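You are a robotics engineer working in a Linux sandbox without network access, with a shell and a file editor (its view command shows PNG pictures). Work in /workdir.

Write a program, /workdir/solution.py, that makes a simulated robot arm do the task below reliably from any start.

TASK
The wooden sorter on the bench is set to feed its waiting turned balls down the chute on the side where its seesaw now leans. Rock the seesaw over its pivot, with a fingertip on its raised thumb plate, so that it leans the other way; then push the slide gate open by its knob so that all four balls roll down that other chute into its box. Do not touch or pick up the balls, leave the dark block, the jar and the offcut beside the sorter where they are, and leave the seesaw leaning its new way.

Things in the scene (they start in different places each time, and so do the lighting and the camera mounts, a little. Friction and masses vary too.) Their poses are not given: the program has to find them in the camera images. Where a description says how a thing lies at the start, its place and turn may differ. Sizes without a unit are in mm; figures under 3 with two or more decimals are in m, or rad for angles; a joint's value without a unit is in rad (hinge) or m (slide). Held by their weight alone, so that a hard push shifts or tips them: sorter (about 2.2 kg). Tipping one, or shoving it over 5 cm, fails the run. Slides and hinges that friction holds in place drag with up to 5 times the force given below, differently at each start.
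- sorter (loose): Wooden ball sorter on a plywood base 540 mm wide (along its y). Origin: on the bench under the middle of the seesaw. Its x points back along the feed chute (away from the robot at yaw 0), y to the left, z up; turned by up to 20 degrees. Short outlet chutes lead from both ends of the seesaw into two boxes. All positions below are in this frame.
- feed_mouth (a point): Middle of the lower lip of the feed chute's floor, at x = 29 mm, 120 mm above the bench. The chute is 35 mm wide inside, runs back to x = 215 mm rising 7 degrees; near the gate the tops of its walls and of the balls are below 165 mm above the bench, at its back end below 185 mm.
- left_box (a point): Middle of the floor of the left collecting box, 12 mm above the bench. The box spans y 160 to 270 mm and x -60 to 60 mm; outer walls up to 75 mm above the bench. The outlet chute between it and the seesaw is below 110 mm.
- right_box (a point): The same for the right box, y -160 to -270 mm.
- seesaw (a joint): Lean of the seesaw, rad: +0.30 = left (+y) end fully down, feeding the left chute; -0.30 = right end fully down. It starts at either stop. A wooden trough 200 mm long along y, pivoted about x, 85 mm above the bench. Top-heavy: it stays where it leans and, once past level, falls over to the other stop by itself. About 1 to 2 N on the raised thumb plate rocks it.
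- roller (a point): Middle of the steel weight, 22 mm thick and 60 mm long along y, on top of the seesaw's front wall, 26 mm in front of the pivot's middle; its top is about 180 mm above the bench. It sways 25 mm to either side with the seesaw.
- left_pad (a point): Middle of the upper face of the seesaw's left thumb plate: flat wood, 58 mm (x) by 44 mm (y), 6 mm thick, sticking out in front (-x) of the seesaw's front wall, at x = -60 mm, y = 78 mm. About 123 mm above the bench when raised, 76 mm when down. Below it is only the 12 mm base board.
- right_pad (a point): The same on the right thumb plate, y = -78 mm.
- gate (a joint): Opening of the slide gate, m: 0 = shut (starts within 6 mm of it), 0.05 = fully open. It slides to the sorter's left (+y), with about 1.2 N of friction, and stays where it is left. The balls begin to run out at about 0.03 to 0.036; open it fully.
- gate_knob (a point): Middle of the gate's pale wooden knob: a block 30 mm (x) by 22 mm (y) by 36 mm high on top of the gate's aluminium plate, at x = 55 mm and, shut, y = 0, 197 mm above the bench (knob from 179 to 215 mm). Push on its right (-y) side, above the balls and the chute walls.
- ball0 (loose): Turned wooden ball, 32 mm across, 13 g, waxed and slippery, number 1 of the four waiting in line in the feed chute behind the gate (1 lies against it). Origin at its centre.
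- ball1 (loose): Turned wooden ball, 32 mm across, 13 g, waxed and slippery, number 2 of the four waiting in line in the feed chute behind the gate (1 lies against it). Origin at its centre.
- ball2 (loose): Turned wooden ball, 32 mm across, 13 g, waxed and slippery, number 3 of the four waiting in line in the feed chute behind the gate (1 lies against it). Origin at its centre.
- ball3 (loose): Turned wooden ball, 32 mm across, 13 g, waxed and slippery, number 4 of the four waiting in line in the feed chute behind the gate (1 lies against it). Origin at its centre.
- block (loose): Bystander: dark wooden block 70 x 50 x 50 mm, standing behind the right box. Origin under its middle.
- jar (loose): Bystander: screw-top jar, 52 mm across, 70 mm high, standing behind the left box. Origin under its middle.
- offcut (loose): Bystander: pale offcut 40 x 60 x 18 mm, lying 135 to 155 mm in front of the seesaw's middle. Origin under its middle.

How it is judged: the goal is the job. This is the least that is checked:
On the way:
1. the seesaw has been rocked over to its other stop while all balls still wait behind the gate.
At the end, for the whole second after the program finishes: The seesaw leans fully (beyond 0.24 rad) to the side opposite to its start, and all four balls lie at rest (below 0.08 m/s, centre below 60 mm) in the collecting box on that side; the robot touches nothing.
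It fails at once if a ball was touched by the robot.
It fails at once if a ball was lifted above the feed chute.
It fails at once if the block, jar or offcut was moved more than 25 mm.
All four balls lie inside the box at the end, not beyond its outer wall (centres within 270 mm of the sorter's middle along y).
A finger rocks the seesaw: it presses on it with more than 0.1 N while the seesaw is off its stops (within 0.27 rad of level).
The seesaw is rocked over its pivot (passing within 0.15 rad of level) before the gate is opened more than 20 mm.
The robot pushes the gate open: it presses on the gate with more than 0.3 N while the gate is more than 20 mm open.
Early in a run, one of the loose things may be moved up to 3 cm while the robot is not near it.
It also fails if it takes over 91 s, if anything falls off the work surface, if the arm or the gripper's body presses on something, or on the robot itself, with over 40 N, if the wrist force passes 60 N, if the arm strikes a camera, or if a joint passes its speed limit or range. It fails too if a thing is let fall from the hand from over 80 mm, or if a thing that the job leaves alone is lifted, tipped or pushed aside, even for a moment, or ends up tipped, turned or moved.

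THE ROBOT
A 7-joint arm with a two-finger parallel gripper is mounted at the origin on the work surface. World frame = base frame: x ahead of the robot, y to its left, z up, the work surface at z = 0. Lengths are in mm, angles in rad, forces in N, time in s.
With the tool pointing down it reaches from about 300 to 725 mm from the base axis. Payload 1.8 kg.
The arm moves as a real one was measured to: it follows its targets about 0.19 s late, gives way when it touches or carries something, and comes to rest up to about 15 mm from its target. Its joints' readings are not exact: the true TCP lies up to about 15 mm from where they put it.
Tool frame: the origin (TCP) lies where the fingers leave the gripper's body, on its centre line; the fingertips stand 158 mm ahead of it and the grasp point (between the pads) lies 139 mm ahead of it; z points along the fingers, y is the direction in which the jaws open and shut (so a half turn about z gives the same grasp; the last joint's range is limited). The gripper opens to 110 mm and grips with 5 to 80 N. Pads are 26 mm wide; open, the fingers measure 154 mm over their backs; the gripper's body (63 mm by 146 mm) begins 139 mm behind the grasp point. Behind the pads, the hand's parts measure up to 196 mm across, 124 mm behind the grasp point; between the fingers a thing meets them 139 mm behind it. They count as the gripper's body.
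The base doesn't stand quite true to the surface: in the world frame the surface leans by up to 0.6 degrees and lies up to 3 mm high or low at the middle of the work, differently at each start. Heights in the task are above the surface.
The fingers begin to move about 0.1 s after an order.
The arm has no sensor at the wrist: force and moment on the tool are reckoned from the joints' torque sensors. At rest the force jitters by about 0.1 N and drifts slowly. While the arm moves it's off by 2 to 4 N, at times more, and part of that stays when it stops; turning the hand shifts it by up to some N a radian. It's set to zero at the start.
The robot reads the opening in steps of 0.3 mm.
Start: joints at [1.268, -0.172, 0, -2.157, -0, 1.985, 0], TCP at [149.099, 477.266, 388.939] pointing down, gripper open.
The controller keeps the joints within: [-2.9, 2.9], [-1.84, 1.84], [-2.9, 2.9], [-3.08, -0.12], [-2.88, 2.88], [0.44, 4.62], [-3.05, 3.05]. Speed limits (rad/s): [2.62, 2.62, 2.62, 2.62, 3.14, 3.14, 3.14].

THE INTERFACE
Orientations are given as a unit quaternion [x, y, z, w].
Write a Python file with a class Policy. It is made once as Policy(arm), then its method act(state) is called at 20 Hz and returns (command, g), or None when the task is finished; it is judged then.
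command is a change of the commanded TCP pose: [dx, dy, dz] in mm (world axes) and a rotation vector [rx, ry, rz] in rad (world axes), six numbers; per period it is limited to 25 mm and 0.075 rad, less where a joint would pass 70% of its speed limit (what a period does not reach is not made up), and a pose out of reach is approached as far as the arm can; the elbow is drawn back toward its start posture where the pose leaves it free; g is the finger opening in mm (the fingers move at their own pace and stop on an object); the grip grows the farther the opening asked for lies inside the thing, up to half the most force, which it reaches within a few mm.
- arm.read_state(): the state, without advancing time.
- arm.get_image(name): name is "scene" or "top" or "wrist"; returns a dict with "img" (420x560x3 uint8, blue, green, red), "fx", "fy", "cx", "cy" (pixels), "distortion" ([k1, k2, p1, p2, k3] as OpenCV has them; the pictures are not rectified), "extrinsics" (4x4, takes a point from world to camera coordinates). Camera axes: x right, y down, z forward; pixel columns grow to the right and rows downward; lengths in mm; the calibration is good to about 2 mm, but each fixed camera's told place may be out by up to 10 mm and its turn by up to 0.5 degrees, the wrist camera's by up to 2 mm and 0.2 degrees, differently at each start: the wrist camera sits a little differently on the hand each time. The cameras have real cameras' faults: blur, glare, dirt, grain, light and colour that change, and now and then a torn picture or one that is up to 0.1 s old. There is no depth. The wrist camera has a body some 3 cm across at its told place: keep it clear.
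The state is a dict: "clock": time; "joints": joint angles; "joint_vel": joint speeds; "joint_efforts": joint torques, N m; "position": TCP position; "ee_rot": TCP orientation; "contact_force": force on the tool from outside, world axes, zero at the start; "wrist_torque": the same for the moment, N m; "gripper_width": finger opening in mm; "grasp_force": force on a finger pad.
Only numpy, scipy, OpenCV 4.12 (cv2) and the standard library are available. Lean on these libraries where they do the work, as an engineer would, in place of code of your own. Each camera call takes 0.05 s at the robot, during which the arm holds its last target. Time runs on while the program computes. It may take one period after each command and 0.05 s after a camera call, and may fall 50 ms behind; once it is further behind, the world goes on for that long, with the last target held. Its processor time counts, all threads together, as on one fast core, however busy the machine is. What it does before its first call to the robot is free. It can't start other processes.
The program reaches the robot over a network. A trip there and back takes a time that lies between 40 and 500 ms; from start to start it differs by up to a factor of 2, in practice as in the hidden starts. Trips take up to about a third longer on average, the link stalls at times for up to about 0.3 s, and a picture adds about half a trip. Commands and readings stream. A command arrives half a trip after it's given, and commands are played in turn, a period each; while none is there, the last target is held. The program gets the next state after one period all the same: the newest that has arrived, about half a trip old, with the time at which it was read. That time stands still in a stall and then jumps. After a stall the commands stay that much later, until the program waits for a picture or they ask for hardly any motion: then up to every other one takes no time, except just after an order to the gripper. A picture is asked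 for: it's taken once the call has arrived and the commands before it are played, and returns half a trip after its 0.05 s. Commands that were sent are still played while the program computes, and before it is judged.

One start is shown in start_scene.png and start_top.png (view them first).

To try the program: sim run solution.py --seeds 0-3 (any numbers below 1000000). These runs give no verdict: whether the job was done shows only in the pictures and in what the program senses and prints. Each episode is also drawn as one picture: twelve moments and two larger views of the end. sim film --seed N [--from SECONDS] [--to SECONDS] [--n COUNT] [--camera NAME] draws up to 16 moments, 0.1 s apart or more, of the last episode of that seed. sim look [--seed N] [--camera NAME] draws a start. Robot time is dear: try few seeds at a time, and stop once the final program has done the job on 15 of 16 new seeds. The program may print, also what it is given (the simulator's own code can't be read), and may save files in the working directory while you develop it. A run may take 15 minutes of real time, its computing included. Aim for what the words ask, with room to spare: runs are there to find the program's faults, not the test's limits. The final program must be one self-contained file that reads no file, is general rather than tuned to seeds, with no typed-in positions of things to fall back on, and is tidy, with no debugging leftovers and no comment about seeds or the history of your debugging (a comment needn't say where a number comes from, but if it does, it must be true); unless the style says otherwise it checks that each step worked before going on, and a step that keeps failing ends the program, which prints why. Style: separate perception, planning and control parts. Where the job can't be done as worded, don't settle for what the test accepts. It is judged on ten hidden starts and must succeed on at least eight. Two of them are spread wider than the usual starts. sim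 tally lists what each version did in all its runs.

View /workdir/start_scene.png

View /workdir/start_top.png

```bash
cd /workdir; ls -la; sim --help; sim run --help; sim look --help; sim film --help; nproc; python3 -V
```

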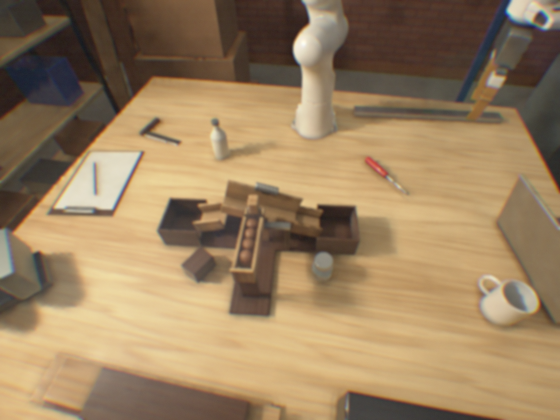

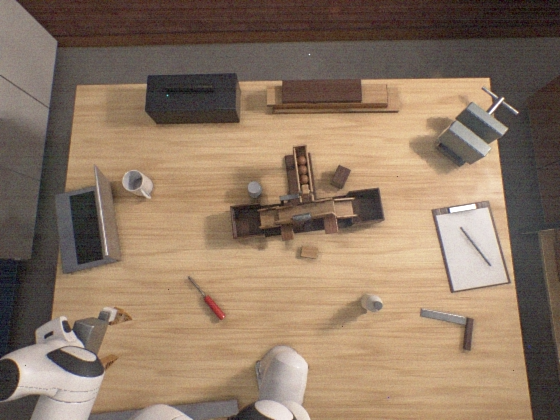

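```text
total 664
drwxr-xr-x  3 agent agent   4096 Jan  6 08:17 .
drwxr-xr-x 23 root  root    4096 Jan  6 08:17 ..
drwxr-xr-x  2 agent agent   4096 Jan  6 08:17 pics
-rw-r--r--  1 agent agent 264095 Jan  1  1970 start_scene.png
-rw-r--r--  1 agent agent 399768 Jan  1  1970 start_top.png
usage: sim [-h] {run,look,film,tally} ...

positional arguments:
  {run,look,film,tally}

options:
  -h, --help            show this help message and exit
usage: sim run [-h] [--seeds SEEDS] [--film] program

positional arguments:
  program

options:
  -h, --help     show this help message and exit
  --seeds SEEDS
  --film
usage: sim look [-h] [--seed SEED] [--camera CAMERA]

options:
  -h, --help       show this help message and exit
  --seed SEED
  --camera CAMERA
usage: sim film [-h] [--seed SEED] [--from START] [--to STOP] [--n N]
                [--camera CAMERA]

options:
  -h, --help       show this help message and exit
  --seed SEED
  --from START
  --to STOP
  --n N
  --camera CAMERA
4
Python 3.13.15
```

```bash
cd /workdir; for s in 1 2 3 4; do sim look --seed $s --camera top; done; sim look --seed 1 --camera wrist; sim look --seed 1; ls pics; python3 -c "import cv2,scipy,numpy;print(cv2.__version__,scipy.__version__,numpy.__version__)"; pip list 2>/dev/null
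```

```text
picture: /workdir/pics/look_1.png
picture: /workdir/pics/look_2.png
picture: /workdir/pics/look_3.png
picture: /workdir/pics/look_4.png
picture: /workdir/pics/look_5.png
picture: /workdir/pics/look_6.png
look_1.png
look_2.png
look_3.png
look_4.png
look_5.png
look_6.png
4.12.0 1.16.1 2.3.5
```

```bash
cd /workdir; python3 -c "
import cv2,numpy as np
im=[cv2.imread(f'pics/look_{i}.png') for i in range(1,7)]
print([i.shape for i in im])
cv2.imwrite('m.png',np.vstack([np.hstack(im[:3]),np.hstack(im[3:])]))
a=cv2.imread('start_top.png')[130:280,210:410]
b=cv2.imread('start_scene.png')[170:320,150:370]
cv2.imwrite('z.png',np.hstack([cv2.resize(x,None,fx=4,fy=4,interpolation=cv2.INTER_CUBIC) for x in (a,b)]))
"
```

View /workdir/m.png

View /workdir/z.png

```text
[(420, 560, 3), (420, 560, 3), (420, 560, 3), (420, 560, 3), (420, 560, 3), (420, 560, 3)]
```

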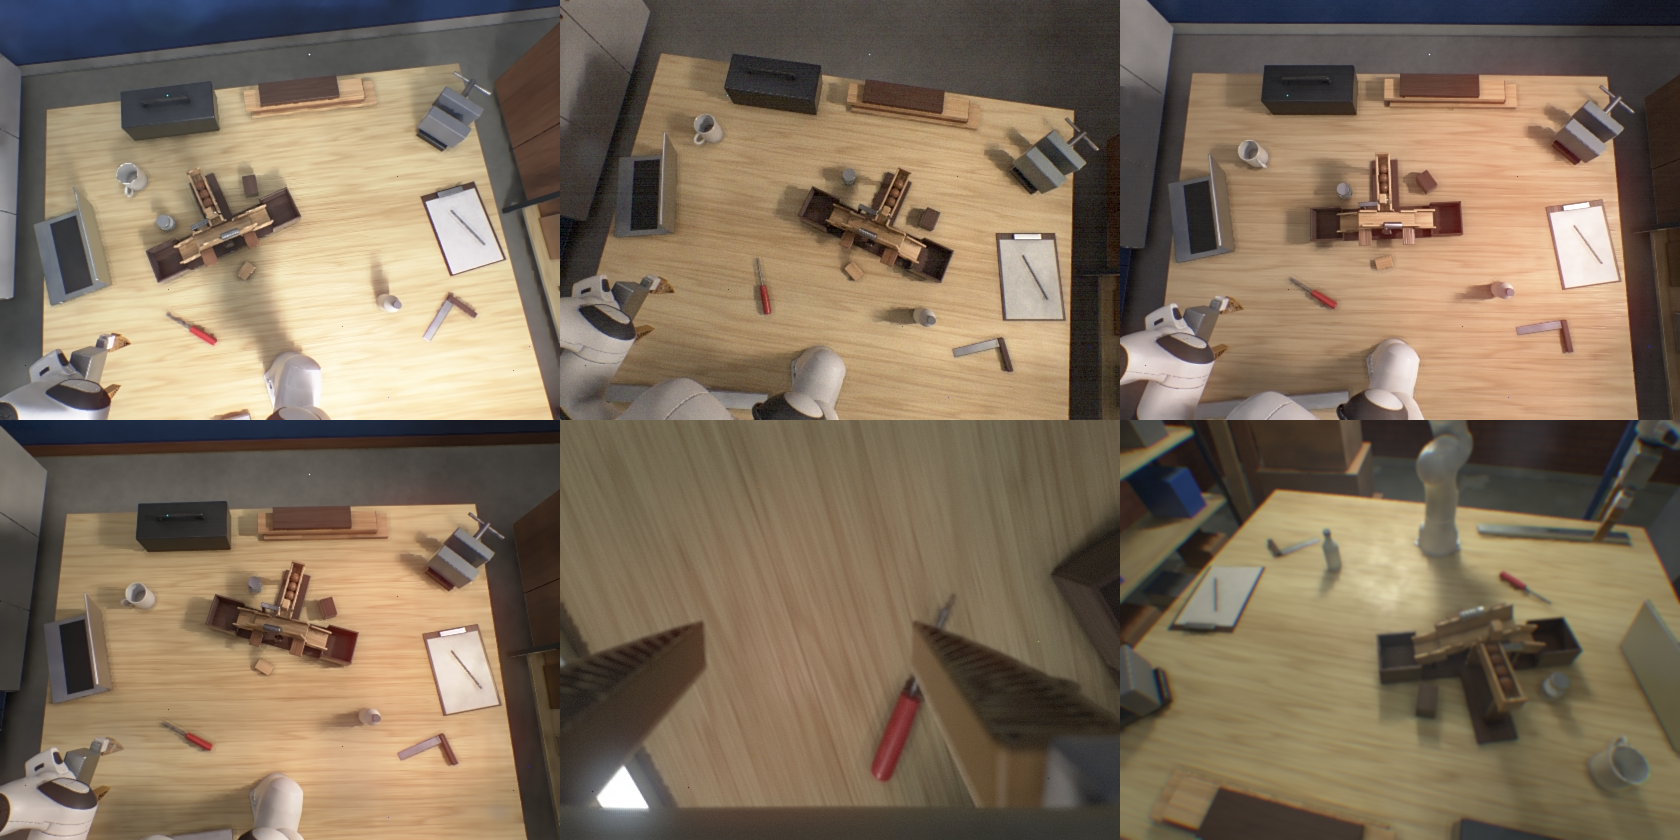

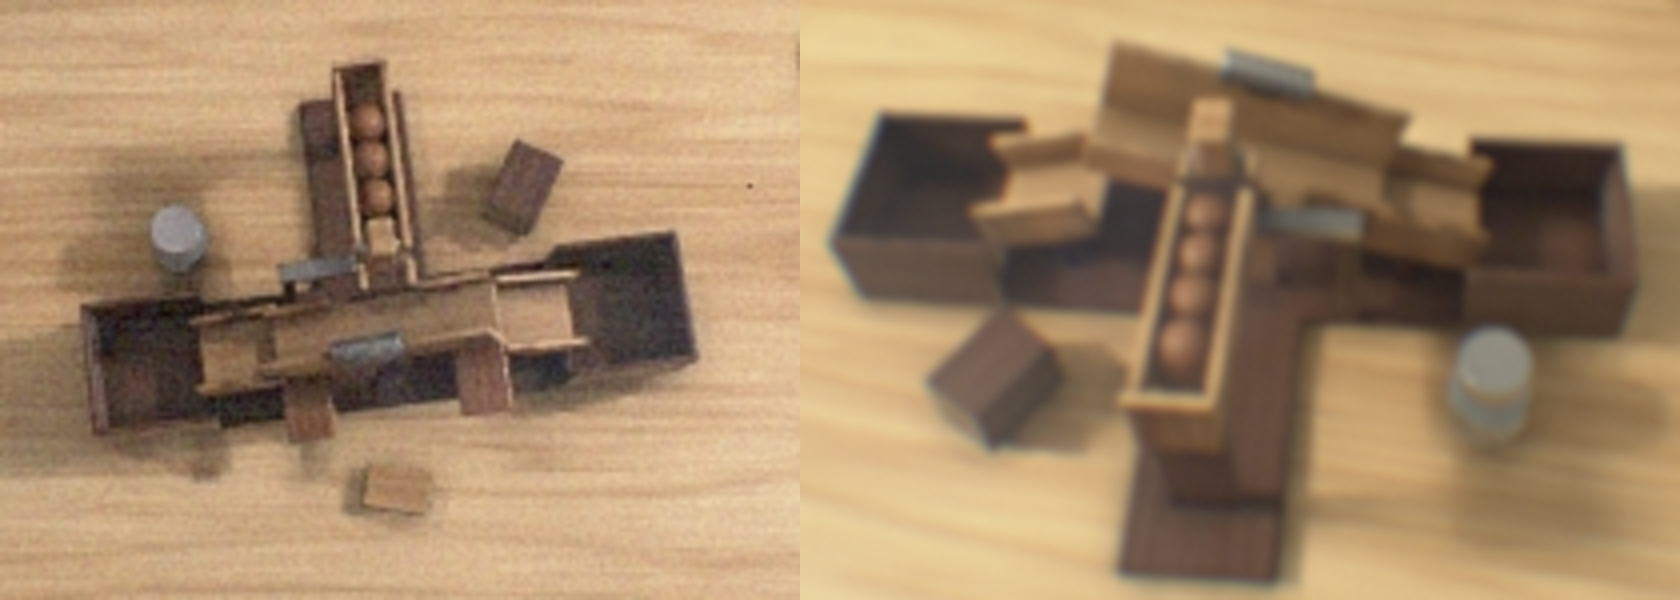

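```bash
cd /workdir; mkdir -p d; cat > probe0.py <<'E'
import pickle,numpy as np,time
class Policy:
    def __init__(s,arm): s.arm=arm
    def act(s,st):
        np.set_printoptions(precision=3,suppress=True)
        print(st)
        o={n:s.arm.get_image(n) for n in("top","scene","wrist")}
        for n,v in o.items(): print(n,{k:x for k,x in v.items() if k!='img'}, np.linalg.inv(v['extrinsics']))
        o['st']=s.arm.read_state(); print(o['st']['clock'])
        pickle.dump(o,open(f'd/p0_{int(time.time()*1000)}.pkl','wb'))
E
time sim run probe0.py --seeds 1; ls d pics
```

```text
seed 1: ran (2.42 s)
  peaks (forces smoothed over 0.04 s; joint_speed as a share of its limit): {'wrist_N': 0.04, 'joint_speed': 0.0}
  printed:
    {'clock': 0.0, 'joints': array([ 1.268, -0.171,  0.   , -2.157,  0.   ,  1.985, -0.   ]), 'joint_vel': array([-0.001,  0.   ,  0.001,  0.001,  0.001,  0.001,  0.   ]), 'joint_efforts': array([ -0.224, -26.889,  -0.432,  25.136,   0.742,   2.632,   0.057]), 'position': array([149.12 , 477.335, 388.755]), 'ee_rot': array([ 0.806,  0.592, -0.   ,  0.   ]), 'contact_force': array([0., 0., 0.]), 'wrist_torque': array([ 0.002, -0.005,  0.001]), 'grasp_force': 0.0, 'gripper_width': 110.432}
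    top {'fx': 342.83375, 'fy': 342.37875, 'cx': 279.4825, 'cy': 208.345, 'distortion': array([-0.051,  0.063, -0.   ,  0.001, -0.022]), 'extrinsics': array([[  -0.124,   -0.992,   -0.002,   47.988],
           [  -0.973,    0.122,   -0.195,  556.111],
           [   0.194,   -0.022,   -0.981, 1163.256],
           [   0.   ,    0.   ,    0.   ,    1.   ]])} [[  -0.124   -0.973    0.194  321.494]
     [  -0.992    0.122   -0.022    5.027]
     [  -0.002   -0.195   -0.981 1249.538]
     [   0.       0.       0.       1.   ]]
    scene {'fx': 291.75, 'fy': 291.75, 'cx': 282.0, 'cy': 217.0, 'distortion': array([-0.032,  0.   ,  0.   ,  0.   ,  0.   ]), 'extrinsics': array([[  -0.208,    0.978,   -0.009,  140.024],
           [   0.788,    0.162,   -0.595, -369.722],
           [  -0.58 ,   -0.131,   -0.804, 1153.475],
           [   0.   ,    0.   ,    0.   ,    1.   ]])} [[ -0.208   0.788  -0.58  989.473]
     [  0.978   0.162  -0.131  73.474]
     [ -0.009  -0.595  -0.804 708.766]
     [  0.      0.      0.      1.   ]]
    wrist {'fx': 430.5, 'fy': 430.5, 'cx': 279.58750000000003, 'cy': 182.8125, 'distortion': array([ 0.16, -0.22,  0.  ,  0.  ,  0.  ]), 'extrinsics': array([[  0.955,  -0.297,  -0.   , -14.339],
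           [ -0.291,  -0.934,   0.209, 460.28 ],
           [ -0.062,  -0.2  ,  -0.978, 561.494],
           [  0.   ,   0.   ,   0.   ,   1.   ]])} [[  0.955  -0.291  -0.062 182.325]
     [ -0.297  -0.934  -0.2   537.575]
     [ -0.      0.209  -0.978 452.89 ]
     [  0.      0.      0.      1.   ]]
    0.975
1 run
d:
p0_1799223538028.pkl

pics:
look_1.png
look_2.png
look_3.png
look_4.png
look_5.png
look_6.png

real	0m2.937s
user	0m0.023s
sys	0m0.005s
```

```bash
cd /workdir; cat > probe1.py <<'E'
import pickle,numpy as np,time,cv2
from scipy.spatial.transform import Rotation as R
np.set_printoptions(precision=2,suppress=True)
def down(yaw,tilt=0): return R.from_euler('z',yaw)*R.from_euler('y',tilt)*R.from_euler('x',np.pi)
class Policy:
    def __init__(s,arm): s.arm=arm; s.gen=None; s.log=[]; s.shots=[]; s.g=0
    def act(s,st):
        s.st=st
        if s.gen is None:
            s.p=st['position'].copy(); s.r=R.from_quat(st['ee_rot']); s.gen=s.run()
        s.log.append((st,s.p.copy()))
        c=next(s.gen,None)
        if c is None:
            pickle.dump((s.shots,s.log),open('d/p1.pkl','wb')); return None
        return c,s.g
    def move(s,p,r,v=250):
        d=p-s.p; w=(r*s.r.inv()).as_rotvec()
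        n=int(max(np.linalg.norm(d)/v,np.linalg.norm(w)/.7,.3)*1.5*20)
        u=np.linspace(0,1,n+1); u=3*u**2-2*u**3
        for k in np.diff(u):
            s.p=s.p+d*k; yield np.r_[d*k,w*k]
        s.r=r
        for _ in range(18): yield np.zeros(6)
        print(s.st['clock'],s.p,s.st['position']-s.p,np.degrees((R.from_quat(s.st['ee_rot'])*r.inv()).as_rotvec()),s.st['contact_force'],s.st['joints'])
    def shot(s,*names):
        s.shots.append({n:s.arm.get_image(n) for n in names}|{'st':s.arm.read_state()})
    def run(s):
        s.shot('top','scene')
        t=s.shots[0]['top']; T=np.linalg.inv(t['extrinsics'])
        def bp(u,v,z):
            d=T[:3,:3]@[(u-t['cx'])/t['fx'],(v-t['cy'])/t['fy'],1]; return T[:3,3]+d*(z-T[2,3])/d[2]
        c=bp(225,228,85); e=bp(292,200,75)-bp(155,262,75); yaw=np.arctan2(e[1],e[0])+np.pi/2
        print(c,yaw); c[2]=0
        Z=R.from_euler('z',yaw)
        for p,y,tl in [((-30,0,560),0,0),((0,0,440),0,0),((0,130,420),0,0),((0,-130,420),0,0),((-65,78,370),0,0),((-65,-78,370),0,0),((-150,0,400),0,-.45),((55,-45,410),0,0),((60,-100,420),0.9,0),((60,100,420),-.7,0)]:
            yield from s.move(c+Z.apply(p),down(yaw+y,tl))
            s.shot('wrist','scene')
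E
time sim run probe1.py --seeds 1; python3 -c "
import pickle,cv2,numpy as np
sh,_=pickle.load(open('d/p1.pkl','rb'))
im=[s['wrist']['img'] for s in sh[1:]]+[sh[8]['scene']['img'],sh[10]['scene']['img']]
cv2.imwrite('m.png',np.vstack([np.hstack(im[i:i+3]) for i in range(0,12,3)]))"
```

View /workdir/m.png

```text
seed 1: ran (34.52 s)
  peaks (forces smoothed over 0.04 s; joint_speed as a share of its limit): {'wrist_N': 2.02, 'joint_speed': 0.44}
  printed:
    [506.85 172.84  85.  ] 0.3085439482789498
    4.4417 [478.26 163.73 560.  ] [-0.46 -2.72 -4.53] [-0.59 -0.79  0.53] [-4.4   1.28 -1.5 ] [ 0.61 -0.16 -0.25 -1.72 -0.05  1.57  0.04]
    6.8333 [506.85 172.84 440.  ] [ 2.08 -1.3  -4.28] [-1.49  0.69 -0.48] [-4.64  0.76  0.28] [ 0.48 -0.07 -0.15 -1.92 -0.03  1.83  0.04]
    9.2583 [467.37 296.7  420.  ] [-3.46 -3.57 -3.65] [-1.16  0.32  0.84] [-3.91  0.66  0.68] [ 0.55 -0.03  0.02 -1.92 -0.01  1.88  0.25]
    12.4667 [546.32  48.98 420.  ] [-6.12 -0.14 -2.35] [-0.37  0.71 -0.78] [-3.11 -1.11  0.03] [ 0.26 -0.05 -0.17 -1.94 -0.01  1.88 -0.19]
    15.4417 [421.23 227.42 370.  ] [ 4.96 -1.22 -2.47] [-1.25  0.81  0.83] [-3.05  0.58  0.28] [ 0.39 -0.2   0.1  -2.24  0.01  2.01  0.16]
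    18.05 [468.6   78.78 370.  ] [ 0.9   1.83 -2.24] [ 0.29  1.19 -1.  ] [-3.35  0.81  0.09] [ 0.28 -0.22 -0.1  -2.26 -0.02  2.02 -0.11]
    20.6833 [363.93 127.29 400.  ] [ 1.85 -2.75 -1.1 ] [-1.43  0.93  0.54] [-3.37 -0.36 -1.81] [ 0.3  -0.75  0.04 -2.75  0.01  2.42  0.  ]
    23.6083 [572.92 146.67 410.  ] [-2.32  1.8  -3.95] [ 0.4  -0.48 -0.96] [-3.63  1.18 -0.12] [ 0.28  0.09 -0.02 -1.81  0.01  1.91 -0.04]
    27.175 [594.38  95.78 420.  ] [-2.73  0.78 -3.54] [ 0.33 -0.52 -1.04] [ 0.06  0.3  -0.76] [ 0.18  0.11 -0.02 -1.75  0.01  1.87 -1.03]
    32.25 [533.65 286.34 420.  ] [-2.15 -2.47 -3.65] [ 0.86 -0.08  0.62] [-6.41  0.35 -0.07] [ 0.44  0.13  0.05 -1.73  0.01  1.87  0.87]
seed 1 drawn, picture: /workdir/pics/film_2_1.png
1 run

real	0m27.577s
user	0m0.024s
sys	0m0.004s
```

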